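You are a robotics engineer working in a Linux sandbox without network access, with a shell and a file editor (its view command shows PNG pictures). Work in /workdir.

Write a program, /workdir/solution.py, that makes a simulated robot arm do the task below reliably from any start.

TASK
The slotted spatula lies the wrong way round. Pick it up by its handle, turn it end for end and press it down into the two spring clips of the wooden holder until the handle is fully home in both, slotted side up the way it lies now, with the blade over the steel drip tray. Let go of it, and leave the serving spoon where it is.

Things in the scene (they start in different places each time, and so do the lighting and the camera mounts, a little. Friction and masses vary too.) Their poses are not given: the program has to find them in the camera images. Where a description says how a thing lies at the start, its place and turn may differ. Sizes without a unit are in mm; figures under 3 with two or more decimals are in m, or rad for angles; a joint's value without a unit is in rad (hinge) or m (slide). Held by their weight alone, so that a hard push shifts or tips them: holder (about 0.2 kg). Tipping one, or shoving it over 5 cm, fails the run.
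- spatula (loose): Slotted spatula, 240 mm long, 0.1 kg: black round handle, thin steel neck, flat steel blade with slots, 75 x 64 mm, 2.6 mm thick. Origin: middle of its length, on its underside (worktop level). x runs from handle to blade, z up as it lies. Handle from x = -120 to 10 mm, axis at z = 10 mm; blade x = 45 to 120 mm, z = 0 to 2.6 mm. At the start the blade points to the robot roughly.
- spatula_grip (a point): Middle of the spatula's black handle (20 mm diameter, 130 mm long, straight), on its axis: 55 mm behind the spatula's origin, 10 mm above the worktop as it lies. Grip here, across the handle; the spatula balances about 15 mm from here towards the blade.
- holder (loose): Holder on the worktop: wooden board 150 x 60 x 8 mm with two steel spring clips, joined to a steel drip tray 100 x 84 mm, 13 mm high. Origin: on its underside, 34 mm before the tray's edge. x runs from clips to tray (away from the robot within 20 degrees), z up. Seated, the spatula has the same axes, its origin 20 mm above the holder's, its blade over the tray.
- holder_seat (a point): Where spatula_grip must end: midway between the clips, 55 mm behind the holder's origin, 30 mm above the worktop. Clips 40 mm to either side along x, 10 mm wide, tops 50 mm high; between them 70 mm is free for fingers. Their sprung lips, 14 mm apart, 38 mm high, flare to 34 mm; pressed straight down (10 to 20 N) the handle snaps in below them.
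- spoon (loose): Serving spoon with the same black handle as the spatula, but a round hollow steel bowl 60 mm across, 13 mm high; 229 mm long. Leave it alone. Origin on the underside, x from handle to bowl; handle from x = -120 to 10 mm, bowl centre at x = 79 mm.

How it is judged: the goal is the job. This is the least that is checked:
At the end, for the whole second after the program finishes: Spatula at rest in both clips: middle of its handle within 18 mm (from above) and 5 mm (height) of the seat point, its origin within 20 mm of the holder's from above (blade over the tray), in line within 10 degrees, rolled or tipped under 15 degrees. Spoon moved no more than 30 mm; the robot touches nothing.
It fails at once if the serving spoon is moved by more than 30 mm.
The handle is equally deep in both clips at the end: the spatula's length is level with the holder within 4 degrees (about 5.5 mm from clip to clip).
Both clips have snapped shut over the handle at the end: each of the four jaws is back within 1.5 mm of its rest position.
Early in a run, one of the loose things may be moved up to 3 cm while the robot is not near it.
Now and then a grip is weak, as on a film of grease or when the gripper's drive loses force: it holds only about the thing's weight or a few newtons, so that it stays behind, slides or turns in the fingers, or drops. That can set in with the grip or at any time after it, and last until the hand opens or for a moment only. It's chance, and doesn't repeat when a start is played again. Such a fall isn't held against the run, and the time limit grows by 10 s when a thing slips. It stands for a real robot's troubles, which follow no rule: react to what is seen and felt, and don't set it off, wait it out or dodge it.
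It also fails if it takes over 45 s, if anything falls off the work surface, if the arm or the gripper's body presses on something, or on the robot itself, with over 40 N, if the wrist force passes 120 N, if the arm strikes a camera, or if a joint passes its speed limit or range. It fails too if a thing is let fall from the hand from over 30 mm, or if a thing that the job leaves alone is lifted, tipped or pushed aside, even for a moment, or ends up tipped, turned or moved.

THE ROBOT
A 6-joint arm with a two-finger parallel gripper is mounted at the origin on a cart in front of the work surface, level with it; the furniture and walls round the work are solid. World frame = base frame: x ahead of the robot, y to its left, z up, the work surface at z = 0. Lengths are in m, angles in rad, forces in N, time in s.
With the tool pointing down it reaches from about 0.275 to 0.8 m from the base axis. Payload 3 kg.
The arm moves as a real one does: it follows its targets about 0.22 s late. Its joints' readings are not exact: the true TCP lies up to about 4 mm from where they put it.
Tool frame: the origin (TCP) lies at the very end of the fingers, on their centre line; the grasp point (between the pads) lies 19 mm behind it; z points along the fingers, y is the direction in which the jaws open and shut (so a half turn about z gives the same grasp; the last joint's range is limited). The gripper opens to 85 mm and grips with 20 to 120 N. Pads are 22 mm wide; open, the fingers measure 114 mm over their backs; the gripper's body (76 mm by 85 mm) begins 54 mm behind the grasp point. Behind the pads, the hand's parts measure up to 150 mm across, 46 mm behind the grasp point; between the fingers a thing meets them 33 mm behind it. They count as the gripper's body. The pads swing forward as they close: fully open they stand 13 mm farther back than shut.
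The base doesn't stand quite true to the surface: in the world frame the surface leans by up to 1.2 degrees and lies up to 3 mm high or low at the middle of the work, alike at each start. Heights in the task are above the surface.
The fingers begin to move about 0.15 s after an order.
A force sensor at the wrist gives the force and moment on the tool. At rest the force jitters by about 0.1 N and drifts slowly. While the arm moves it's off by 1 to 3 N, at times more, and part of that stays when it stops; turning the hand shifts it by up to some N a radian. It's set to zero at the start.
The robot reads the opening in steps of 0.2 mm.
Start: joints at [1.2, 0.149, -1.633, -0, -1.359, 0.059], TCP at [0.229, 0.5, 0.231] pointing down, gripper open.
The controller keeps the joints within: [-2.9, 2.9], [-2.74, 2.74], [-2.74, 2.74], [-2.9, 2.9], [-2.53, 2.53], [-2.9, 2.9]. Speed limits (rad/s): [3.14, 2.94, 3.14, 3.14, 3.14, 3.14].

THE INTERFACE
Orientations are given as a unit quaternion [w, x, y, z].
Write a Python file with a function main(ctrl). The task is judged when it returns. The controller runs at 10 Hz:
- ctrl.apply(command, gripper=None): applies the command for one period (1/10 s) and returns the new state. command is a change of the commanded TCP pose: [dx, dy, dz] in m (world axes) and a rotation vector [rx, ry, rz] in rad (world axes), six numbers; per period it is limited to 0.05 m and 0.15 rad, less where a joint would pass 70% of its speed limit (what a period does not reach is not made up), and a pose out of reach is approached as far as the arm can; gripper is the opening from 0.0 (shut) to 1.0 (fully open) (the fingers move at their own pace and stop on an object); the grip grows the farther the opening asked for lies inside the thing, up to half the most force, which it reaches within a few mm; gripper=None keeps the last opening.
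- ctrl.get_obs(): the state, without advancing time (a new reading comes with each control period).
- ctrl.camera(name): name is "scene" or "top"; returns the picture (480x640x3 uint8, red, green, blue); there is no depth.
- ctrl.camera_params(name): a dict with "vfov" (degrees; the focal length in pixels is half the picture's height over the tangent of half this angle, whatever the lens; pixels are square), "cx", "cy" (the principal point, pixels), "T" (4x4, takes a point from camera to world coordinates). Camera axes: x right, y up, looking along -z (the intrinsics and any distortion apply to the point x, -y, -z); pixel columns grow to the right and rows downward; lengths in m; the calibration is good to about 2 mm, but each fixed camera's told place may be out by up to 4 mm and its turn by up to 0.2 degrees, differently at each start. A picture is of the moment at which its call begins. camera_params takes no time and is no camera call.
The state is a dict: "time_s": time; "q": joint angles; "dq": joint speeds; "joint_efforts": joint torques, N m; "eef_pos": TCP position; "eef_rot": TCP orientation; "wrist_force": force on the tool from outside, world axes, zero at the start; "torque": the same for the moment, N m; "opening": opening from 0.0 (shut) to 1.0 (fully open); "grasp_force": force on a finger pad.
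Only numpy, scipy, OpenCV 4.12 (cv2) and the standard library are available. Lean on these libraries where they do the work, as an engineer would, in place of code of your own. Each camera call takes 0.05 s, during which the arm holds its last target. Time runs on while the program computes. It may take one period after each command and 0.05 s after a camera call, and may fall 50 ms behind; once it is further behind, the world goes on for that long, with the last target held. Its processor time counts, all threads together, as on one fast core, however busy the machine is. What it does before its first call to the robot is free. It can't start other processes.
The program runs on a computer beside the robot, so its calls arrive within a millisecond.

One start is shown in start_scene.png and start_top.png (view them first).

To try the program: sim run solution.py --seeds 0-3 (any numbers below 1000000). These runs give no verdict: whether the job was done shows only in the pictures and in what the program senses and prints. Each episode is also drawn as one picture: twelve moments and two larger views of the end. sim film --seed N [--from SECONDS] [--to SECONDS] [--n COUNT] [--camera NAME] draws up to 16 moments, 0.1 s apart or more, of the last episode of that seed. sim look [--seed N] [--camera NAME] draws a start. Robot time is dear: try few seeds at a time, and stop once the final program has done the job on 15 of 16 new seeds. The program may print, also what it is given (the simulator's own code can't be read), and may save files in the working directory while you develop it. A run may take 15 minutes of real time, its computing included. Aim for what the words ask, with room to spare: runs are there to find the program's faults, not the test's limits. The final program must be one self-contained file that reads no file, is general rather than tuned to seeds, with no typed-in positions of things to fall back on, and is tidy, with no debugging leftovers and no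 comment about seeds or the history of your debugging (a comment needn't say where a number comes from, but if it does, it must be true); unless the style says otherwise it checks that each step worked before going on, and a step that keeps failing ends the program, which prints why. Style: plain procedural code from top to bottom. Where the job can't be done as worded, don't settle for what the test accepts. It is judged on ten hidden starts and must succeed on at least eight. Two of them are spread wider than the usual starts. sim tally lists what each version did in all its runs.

View /workdir/start_scene.png

View /workdir/start_top.png

```bash
cd /workdir; ls -la; sim --help; sim run --help; sim look --help; sim film --help; nproc; python3 -c "import cv2,scipy;print(cv2.__version__,scipy.__version__)"
```

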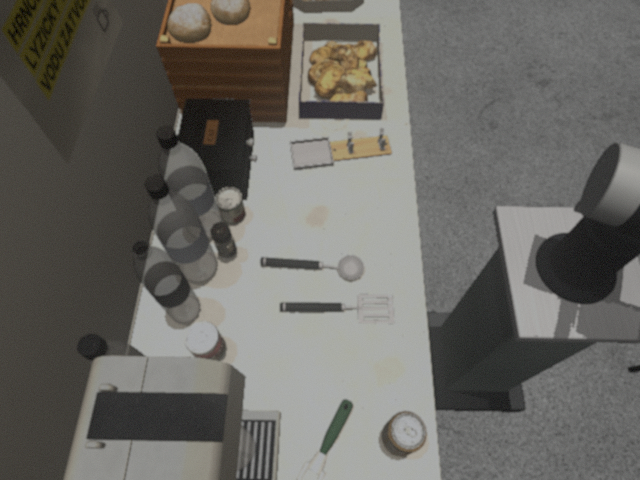

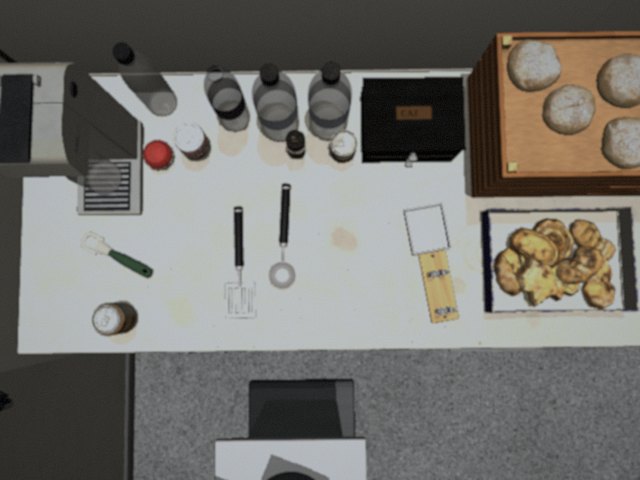

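```text
total 896
drwxr-xr-x  3 agent agent   4096 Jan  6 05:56 .
drwxr-xr-x 23 root  root    4096 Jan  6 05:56 ..
drwxr-xr-x  2 agent agent   4096 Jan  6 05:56 pics
-rw-r--r--  1 agent agent 465354 Jan  1  1970 start_scene.png
-rw-r--r--  1 agent agent 434620 Jan  1  1970 start_top.png
usage: sim [-h] {run,look,film,tally} ...

positional arguments:
  {run,look,film,tally}

options:
  -h, --help            show this help message and exit
usage: sim run [-h] [--seeds SEEDS] [--film] program

positional arguments:
  program

options:
  -h, --help     show this help message and exit
  --seeds SEEDS
  --film
usage: sim look [-h] [--seed SEED] [--camera CAMERA]

options:
  -h, --help       show this help message and exit
  --seed SEED
  --camera CAMERA
usage: sim film [-h] [--seed SEED] [--from START] [--to STOP] [--n N]
                [--camera CAMERA]

options:
  -h, --help       show this help message and exit
  --seed SEED
  --from START
  --to STOP
  --n N
  --camera CAMERA
4
4.12.0 1.16.1
```

```bash
cd /workdir; mkdir -p d; cat > cap.py <<'E'
import numpy as np, pickle, os, time
def main(ctrl):
    o=ctrl.get_obs()
    d={n:(ctrl.camera(n),ctrl.camera_params(n)) for n in("top","scene")}
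    d['obs']=o
    k=len(os.listdir('/workdir/d'))
    pickle.dump(d,open('/workdir/d/%d.pkl'%k,'wb'))
    print(k,o, d['top'][1],d['scene'][1])
E
sim run cap.py --seeds 0-3; ls d pics; sim look --seed 5; sim tally
```

```text
seed 0: ran (1.45 s, 0.05 s of it while the program computed)
  peaks (forces smoothed over 0.04 s; joint_speed as a share of its limit): {'wrist_N': 0.02, 'joint_speed': 0.0}
  printed:
    1 {'time_s': 0.0, 'q': array([ 1.19989399e+00,  1.49605053e-01, -1.63351040e+00,  8.82841876e-05,
           -1.35949602e+00,  5.88575731e-02]), 'dq': array([ 1.02350359e-03, -6.65992802e-04, -2.20793063e-03, -8.48539698e-04,
           -2.28021816e-03, -9.12125208e-05]), 'joint_efforts': array([-2.30438096e-01, -2.56224353e+01,  2.52657370e+01, -7.41599438e-01,
           -3.03044881e-02,  1.19349949e-02]), 'eef_pos': array([0.22905586, 0.49977772, 0.23076675]), 'eef_rot': array([ 2.64971907e-04,  8.41626121e-01,  5.40060377e-01, -4.37206931e-04]), 'wrist_force': array([0., 0., 0.]), 'torque': array([-6.11647058e-05, -8.60606952e-04,  5.20590095e-04]), 'grasp_force': 0.0, 'opening': 0.9997189695550351} {'vfov': 41.61478975904199, 'cx': 316.9611284881098, 'cy': 235.9797084287059, 'T': array([[ 0.00406011,  0.99745586, -0.07117114,  0.47836428],
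           [-0.99990368,  0.00310488, -0.01352709, -0.05150912],
           [-0.01327169,  0.07121921,  0.99737239,  1.36421411],
           [ 0.        ,  0.        ,  0.        ,  1.        ]])} {'vfov': 53.62049869414146, 'cx': 321.88189924850826, 'cy': 237.98847977317251, 'T': array([[-0.99860883, -0.04750464,  0.0228848 ,  0.56463719],
           [ 0.05269045, -0.88228234,  0.46776232,  0.41921249],
           [-0.00203002,  0.46831739,  0.88355798,  0.96072109],
           [ 0.        ,  0.        ,  0.        ,  1.        ]])}
seed 1: ran (1.4 s)
  peaks (forces smoothed over 0.04 s; joint_speed as a share of its limit): {'wrist_N': 0.02, 'joint_speed': 0.0}
  printed:
    3 {'time_s': 0.0, 'q': array([ 1.19991381e+00,  1.49623217e-01, -1.63353804e+00,  6.85556076e-05,
           -1.35949042e+00,  5.89099979e-02]), 'dq': array([-3.67818230e-04,  3.14792048e-04, -1.91118567e-03, -9.49137494e-05,
            1.59139618e-03,  1.66431611e-03]), 'joint_efforts': array([-2.23958611e-01, -2.56616167e+01,  2.52805254e+01, -7.37162098e-01,
            2.71352895e-03,  2.78079628e-02]), 'eef_pos': array([0.2290478 , 0.49977007, 0.23074413]), 'eef_rot': array([ 2.84617633e-04,  8.41633797e-01,  5.40048396e-01, -4.47770859e-04]), 'wrist_force': array([0., 0., 0.]), 'torque': array([0.00997492, 0.00664957, 0.00375866]), 'grasp_force': 0.0, 'opening': 0.9997189695550351} {'vfov': 41.61478975904199, 'cx': 316.9611284881098, 'cy': 235.9797084287059, 'T': array([[-0.01937282,  0.99873427, -0.04641722,  0.48059263],
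           [-0.99977987, -0.01972542, -0.00715028, -0.06290975],
           [-0.00805682,  0.04626848,  0.99889655,  1.36113063],
           [ 0.        ,  0.        ,  0.        ,  1.        ]])} {'vfov': 53.62049869414146, 'cx': 321.88189924850826, 'cy': 237.98847977317251, 'T': array([[-0.99977628,  0.02055775, -0.00497589,  0.5799765 ],
           [-0.02056448, -0.88972124,  0.4560408 ,  0.43694305],
           [ 0.00494802,  0.45604111,  0.88994496,  0.96546279],
           [ 0.        ,  0.        ,  0.        ,  1.        ]])}
seed 2: ran (1.45 s, 0.05 s of it while the program computed)
  peaks (forces smoothed over 0.04 s; joint_speed as a share of its limit): {'wrist_N': 0.02, 'joint_speed': 0.0}
  printed:
    0 {'time_s': 0.0, 'q': array([ 1.19994049e+00,  1.49623895e-01, -1.63352529e+00,  8.64359243e-05,
           -1.35951199e+00,  5.89258988e-02]), 'dq': array([-0.00061872, -0.00094138,  0.00108634,  0.00071474,  0.00061651,
           -0.00157062]), 'joint_efforts': array([-2.30330757e-01, -2.56879548e+01,  2.52645693e+01, -7.42195096e-01,
           -2.75932660e-02, -2.15400848e-02]), 'eef_pos': array([0.22902867, 0.49977663, 0.23074917]), 'eef_rot': array([ 2.80356390e-04,  8.41631899e-01,  5.40051348e-01, -4.56747742e-04]), 'wrist_force': array([0., 0., 0.]), 'torque': array([-0.00015313,  0.00144914,  0.00109279]), 'grasp_force': 0.0, 'opening': 0.9997189695550351} {'vfov': 41.61478975904199, 'cx': 316.9611284881098, 'cy': 235.9797084287059, 'T': array([[-0.02916191,  0.99729743, -0.0674346 ,  0.46530224],
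           [-0.99938703, -0.03039726, -0.01736606, -0.06987819],
           [-0.01936896,  0.06688683,  0.99757255,  1.38777369],
           [ 0.        ,  0.        ,  0.        ,  1.        ]])} {'vfov': 53.62049869414146, 'cx': 321.88189924850826, 'cy': 237.98847977317251, 'T': array([[-0.99993885,  0.00995955,  0.00480641,  0.56068894],
           [-0.00662469, -0.88748858,  0.46078209,  0.41714214],
           [ 0.00885481,  0.46072207,  0.88750029,  0.97129484],
           [ 0.        ,  0.        ,  0.        ,  1.        ]])}
seed 3: ran (1.4 s)
  peaks (forces smoothed over 0.04 s; joint_speed as a share of its limit): {'wrist_N': 0.02, 'joint_speed': 0.0}
  printed:
    2 {'time_s': 0.0, 'q': array([ 1.19992127e+00,  1.49620329e-01, -1.63354509e+00,  8.41835281e-05,
           -1.35946375e+00,  5.88995546e-02]), 'dq': array([-9.50057618e-04,  9.65382856e-04,  2.70883673e-05,  1.11524683e-03,
           -1.00006933e-03, -1.09814101e-03]), 'joint_efforts': array([-2.55338935e-01, -2.57322056e+01,  2.52578379e+01, -7.08673195e-01,
           -1.34934326e-02, -4.30173829e-03]), 'eef_pos': array([0.22904153, 0.49977865, 0.23074147]), 'eef_rot': array([ 2.71814822e-04,  8.41629857e-01,  5.40054548e-01, -4.43168059e-04]), 'wrist_force': array([0., 0., 0.]), 'torque': array([-0.0078527 ,  0.00122995,  0.00598631]), 'grasp_force': 0.0, 'opening': 0.9997189695550351} {'vfov': 41.61478975904199, 'cx': 316.9611284881098, 'cy': 235.9797084287059, 'T': array([[-0.0126678 ,  0.99844759, -0.0542396 ,  0.48075143],
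           [-0.99973214, -0.01369753, -0.01865534, -0.07035788],
           [-0.01936932,  0.05398875,  0.99835367,  1.38299389],
           [ 0.        ,  0.        ,  0.        ,  1.        ]])} {'vfov': 53.62049869414146, 'cx': 321.88189924850826, 'cy': 237.98847977317251, 'T': array([[-0.99985284,  0.0126676 ,  0.0115684 ,  0.56962106],
           [-0.00600689, -0.89017352,  0.45558207,  0.4283039 ],
           [ 0.01606901,  0.45544554,  0.89011862,  0.97551835],
           [ 0.        ,  0.        ,  0.        ,  1.        ]])}
4 run
d:
0.pkl
1.pkl
2.pkl
3.pkl

pics:
picture: /workdir/pics/look_1.png
version 1, cap.py: 4 runs, on seeds 0-3; peak wrist force 0 N, highest fall 0 mm, largest shift of a thing to be left alone 0 mm
The program as it stands hasn't run.
```

```bash
cd /workdir; cat > v.py <<'E'
import pickle,cv2,numpy as np
for n in('top','scene'):
    ims=[pickle.load(open(f'd/{k}.pkl','rb'))[n][0][...,::-1] for k in range(4)]
    cv2.imwrite(f'/tmp/{n}.png',np.vstack([np.hstack(ims[:2]),np.hstack(ims[2:])]))
print(cv2.imread('pics/look_1.png').shape)
E
python3 v.py
```

View /tmp/top.png

View /tmp/scene.png

View /workdir/pics/look_1.png

```text
(480, 640, 3)
```

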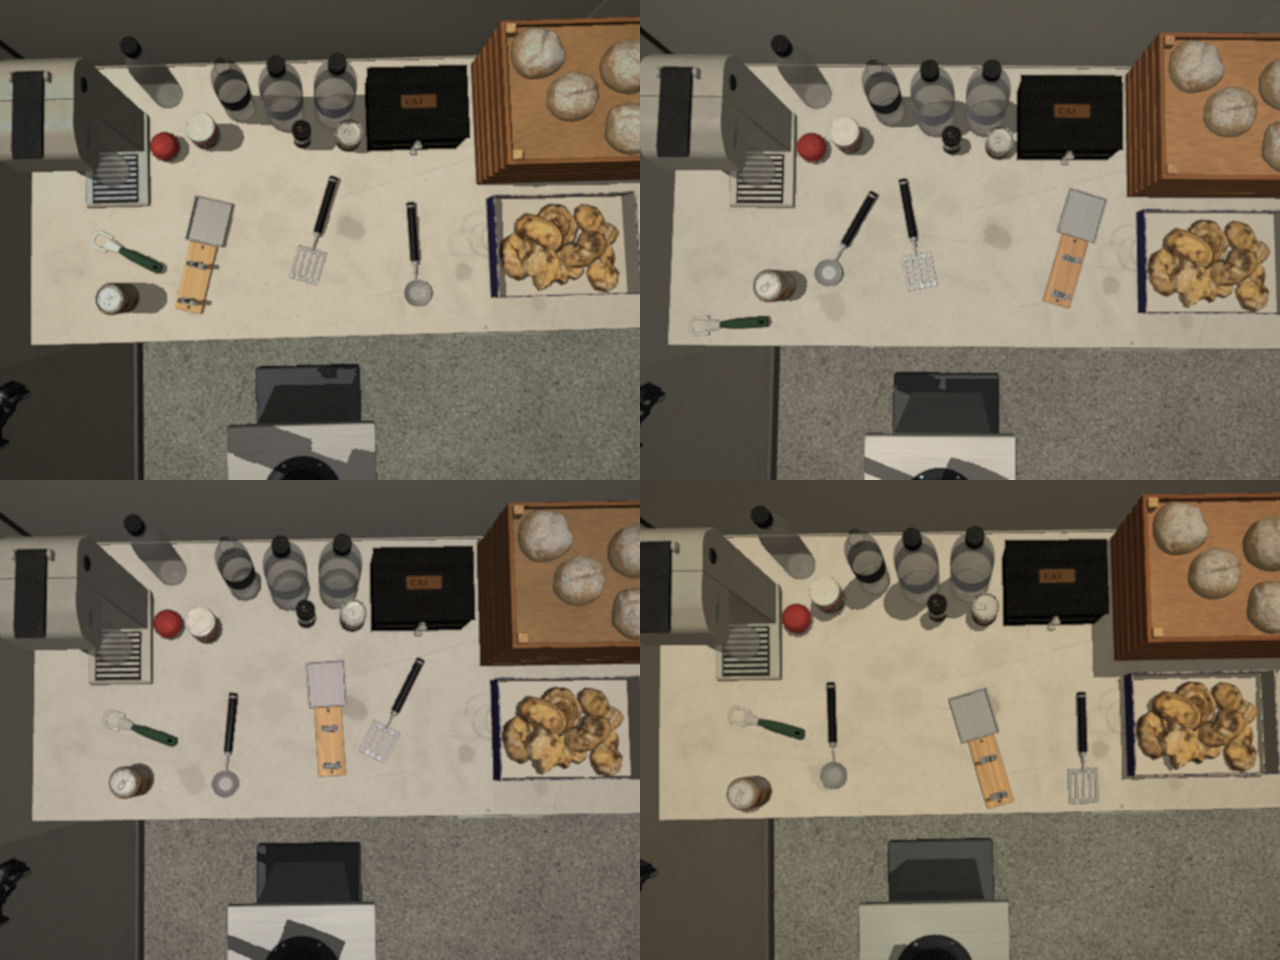

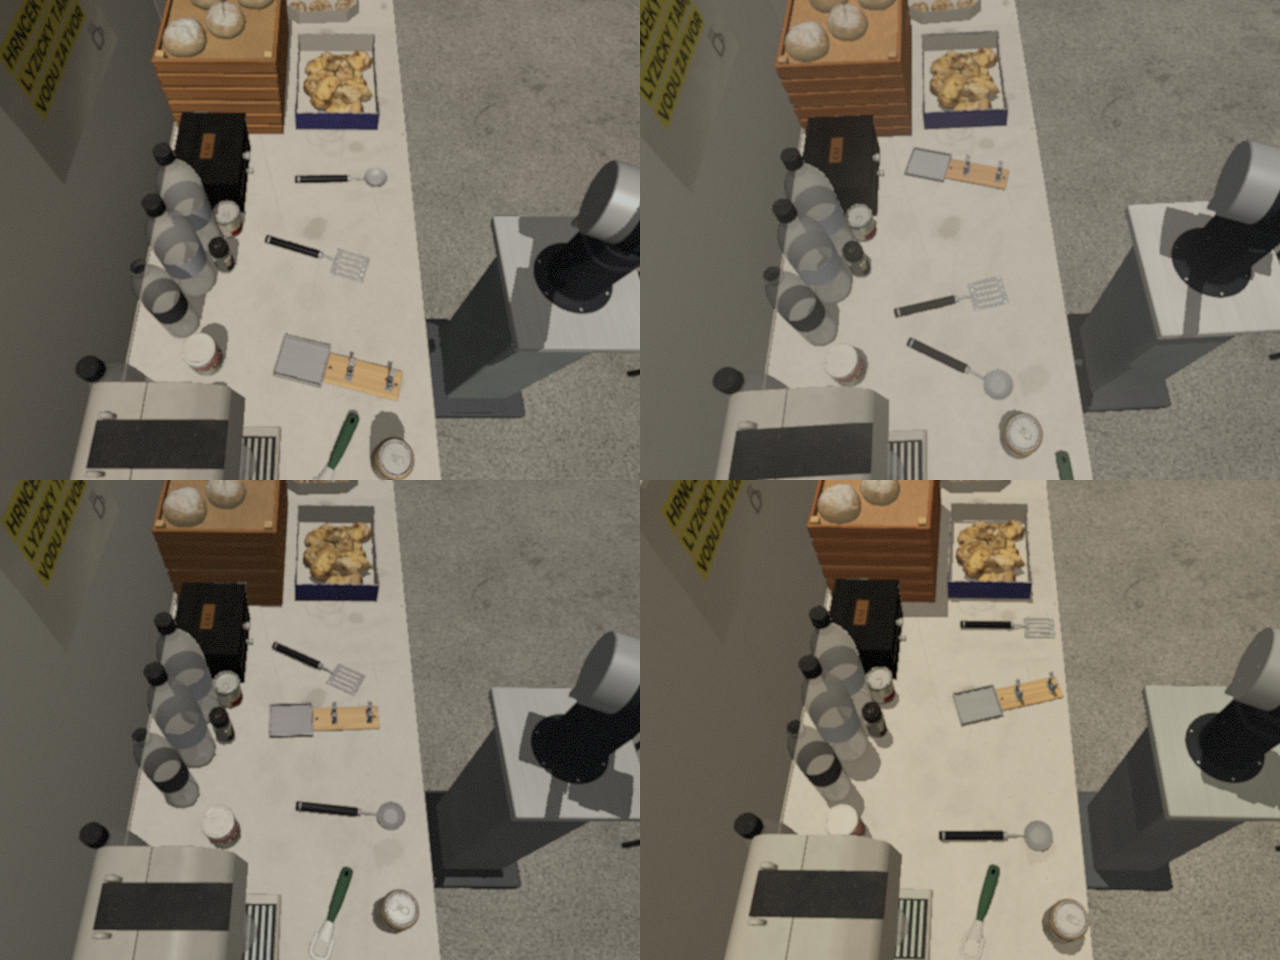

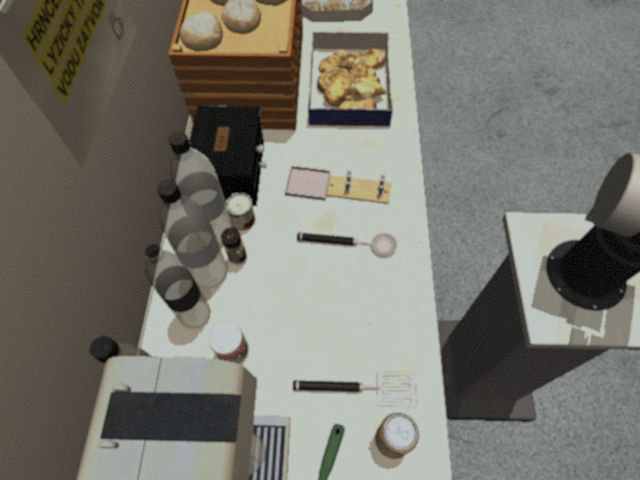

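```bash
cd /workdir; cat > v.py <<'E'
import pickle,cv2,numpy as np
def proj(p,P):
    T=np.array(p['T']);c=(P-T[:3,3])@T[:3,:3];f=240/np.tan(np.radians(p['vfov'])/2)
    return np.stack([p['cx']+f*c[...,0]/-c[...,2],p['cy']+f*c[...,1]/c[...,2]],-1)
def ortho(im,p,z,res=.001,x=(.72,.25),y=(.45,-.45)):
    X,Y=np.meshgrid(np.arange(x[0],x[1],-res),np.arange(y[0],y[1],-res),indexing='ij')
    uv=proj(p,np.stack([X,Y,X*0+z],-1)).astype('f')
    return cv2.remap(im,uv[...,0],uv[...,1],cv2.INTER_CUBIC)
if __name__=='__main__':
  rows=[]
  for k in range(4):
    d=pickle.load(open(f'd/{k}.pkl','rb'))
    rows.append(np.hstack([ortho(*d[n],0.008) for n in('top','scene')]))
  cv2.imwrite('/tmp/o.png',np.vstack(rows)[...,::-1])
  d=pickle.load(open(f'd/0.pkl','rb'))
  cv2.imwrite('/tmp/z.png',np.vstack([cv2.resize(d['top'][0][165:325,160:450],None,fx=5,fy=5,interpolation=cv2.INTER_CUBIC),cv2.resize(d['scene'][0][220:410,200:490],None,fx=5,fy=5,interpolation=cv2.INTER_CUBIC)])[...,::-1])
E
python3 v.py
```

View /tmp/o.png

View /tmp/z.png

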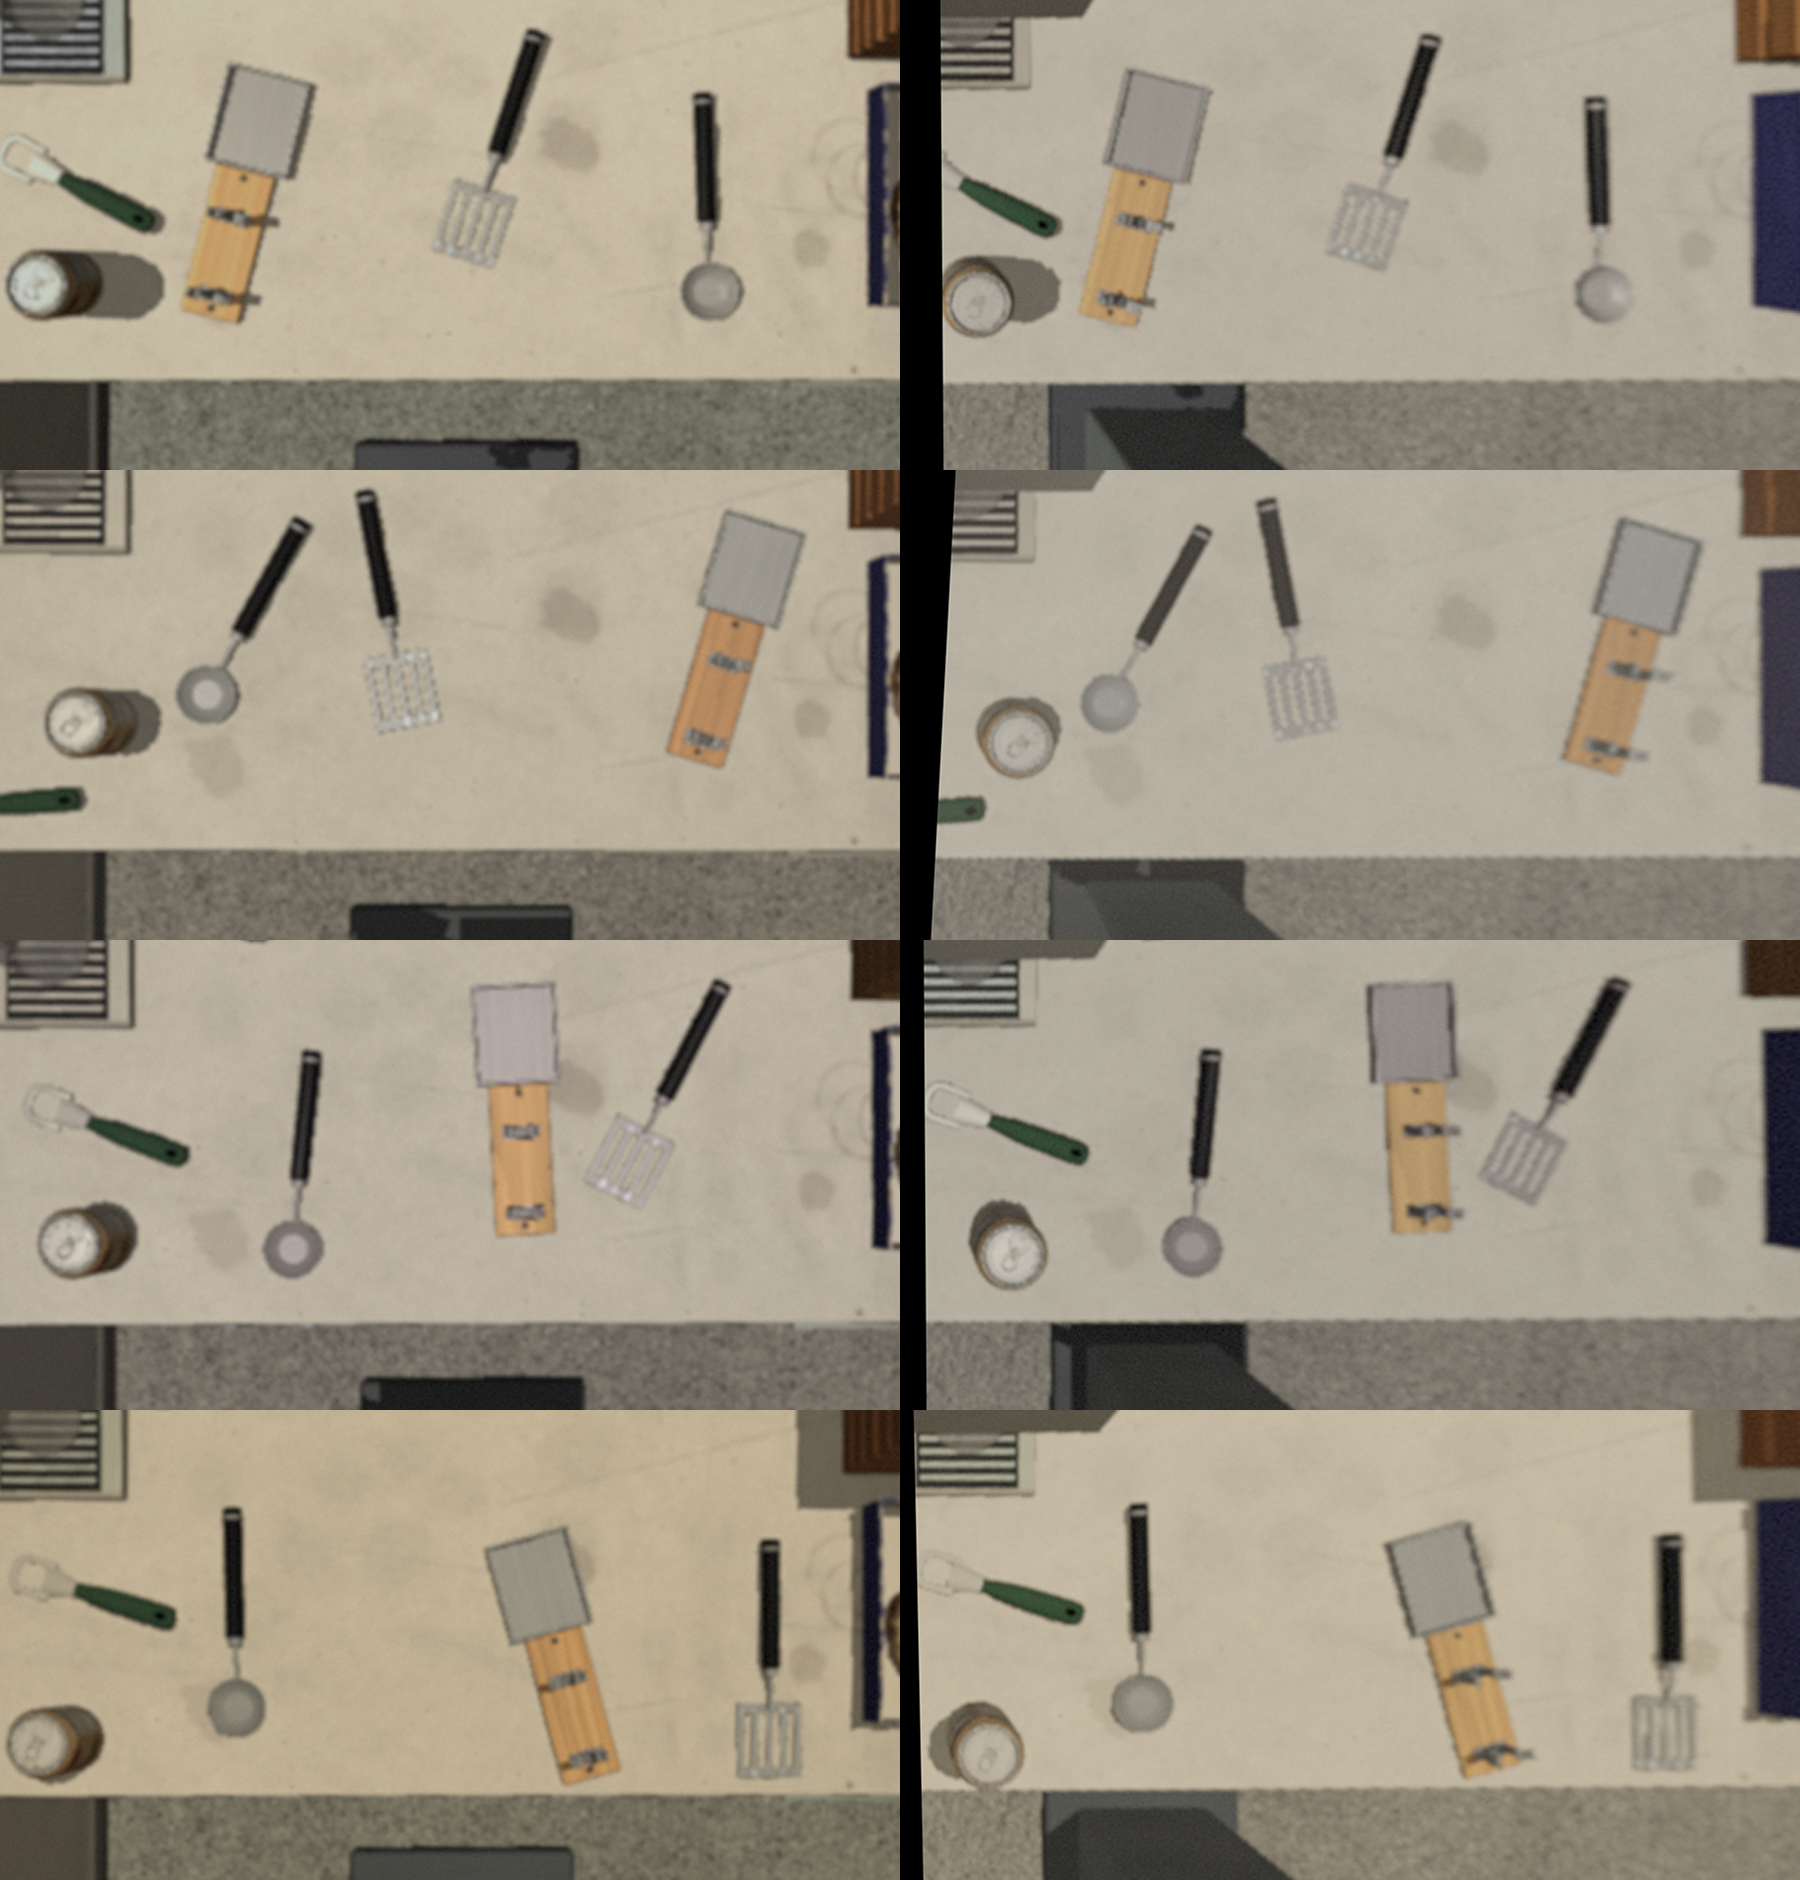

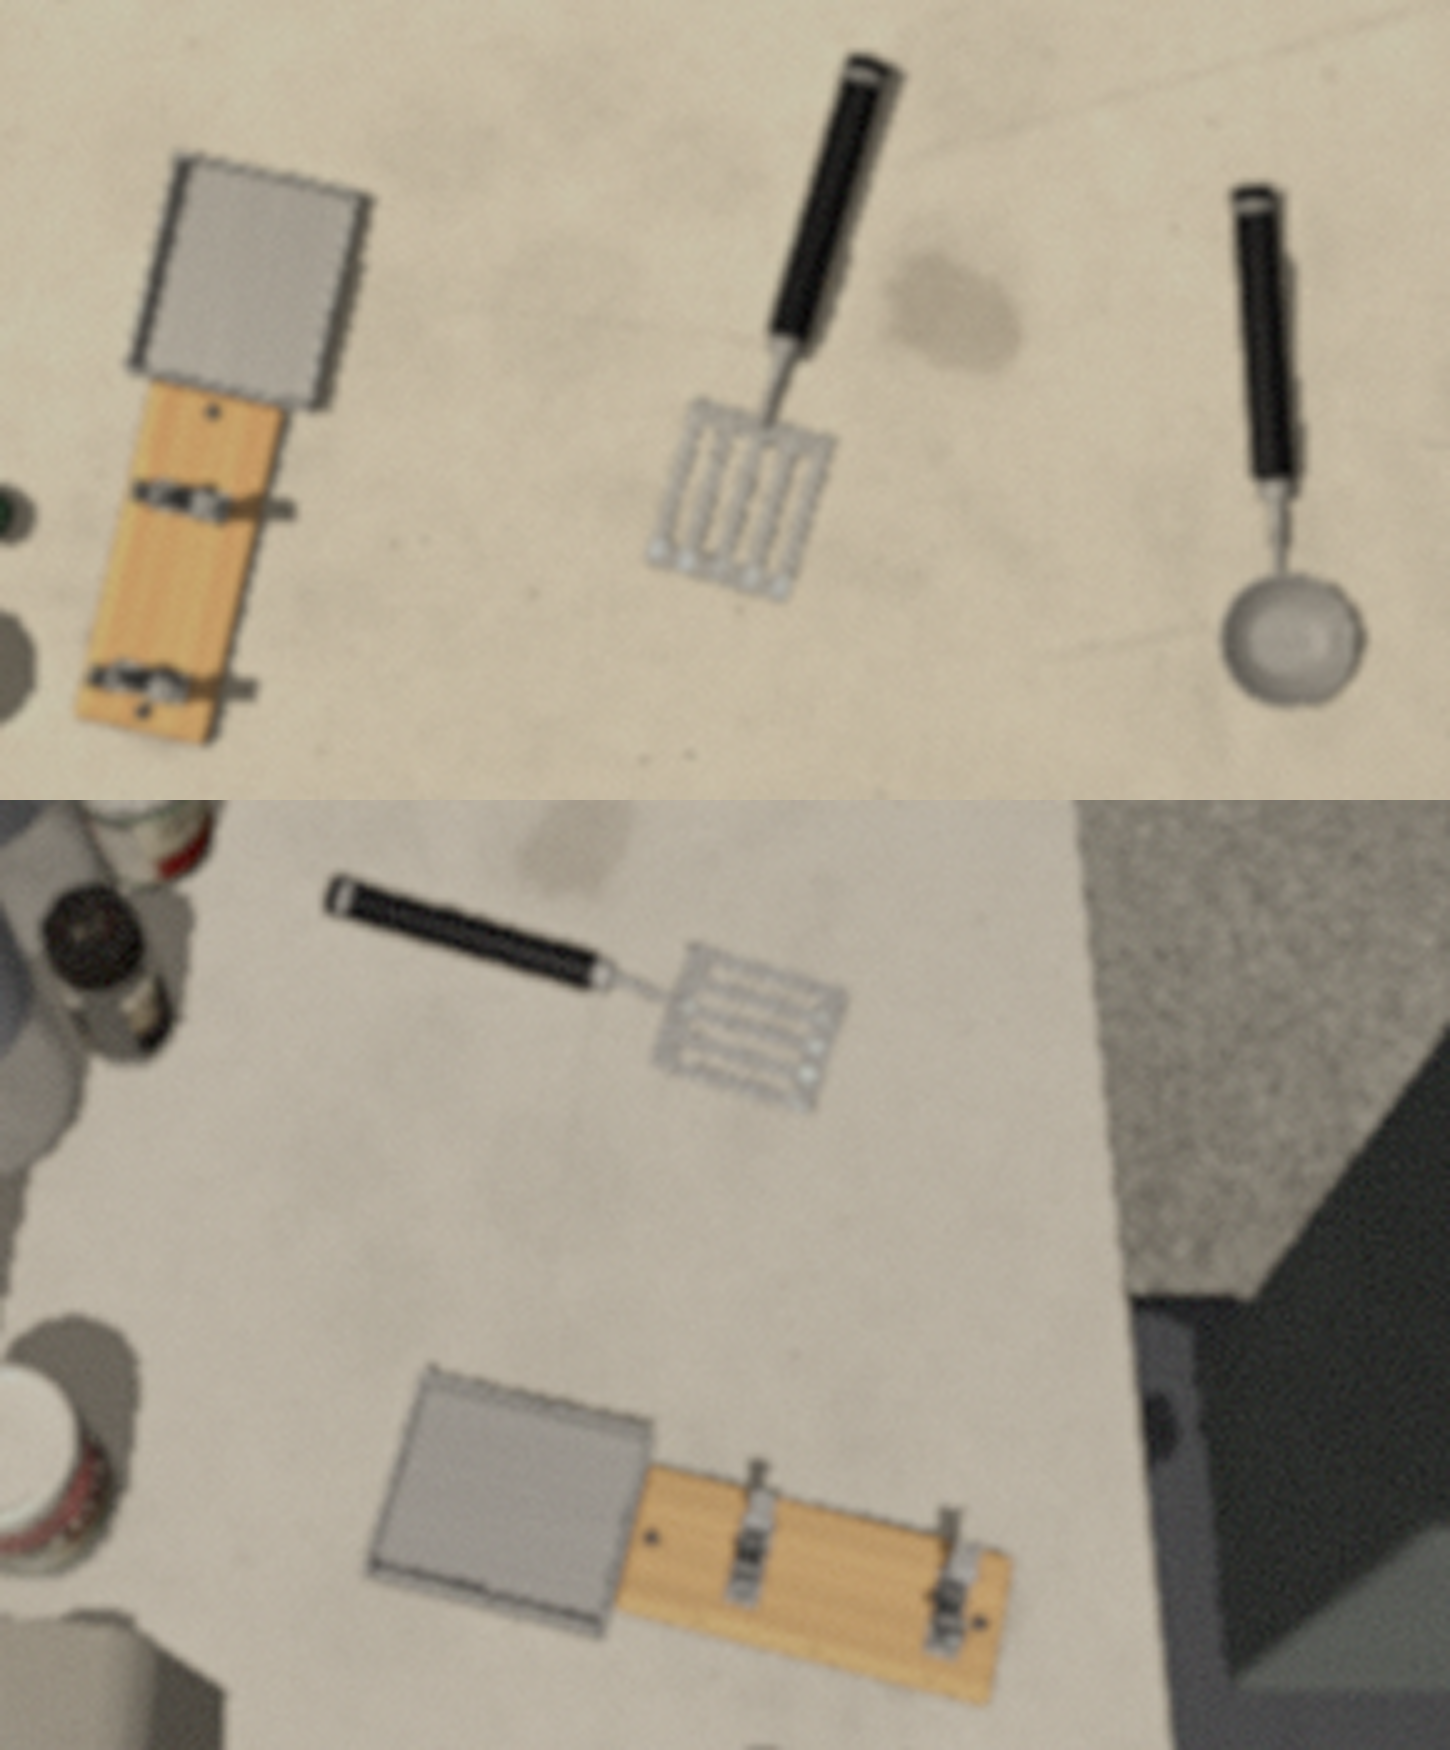

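```bash
cd /workdir; mkdir -p L; time for s in $(seq 0 35); do for c in top scene; do f=$(sim look --seed $s --camera $c | awk '{print $2}'); mv $f L/${c}_$s.png; done; done; python3 -c "
import cv2,numpy as np
ims=[cv2.imread(f'L/top_{s}.png')[120:370,60:540] for s in range(4,36)]
cv2.imwrite('/tmp/a.png',np.vstack([np.hstack(ims[i:i+4]) for i in range(0,32,4)]))"
```

View /tmp/a.png

```text

real	6m27.822s
user	0m3.294s
sys	0m2.509s
```

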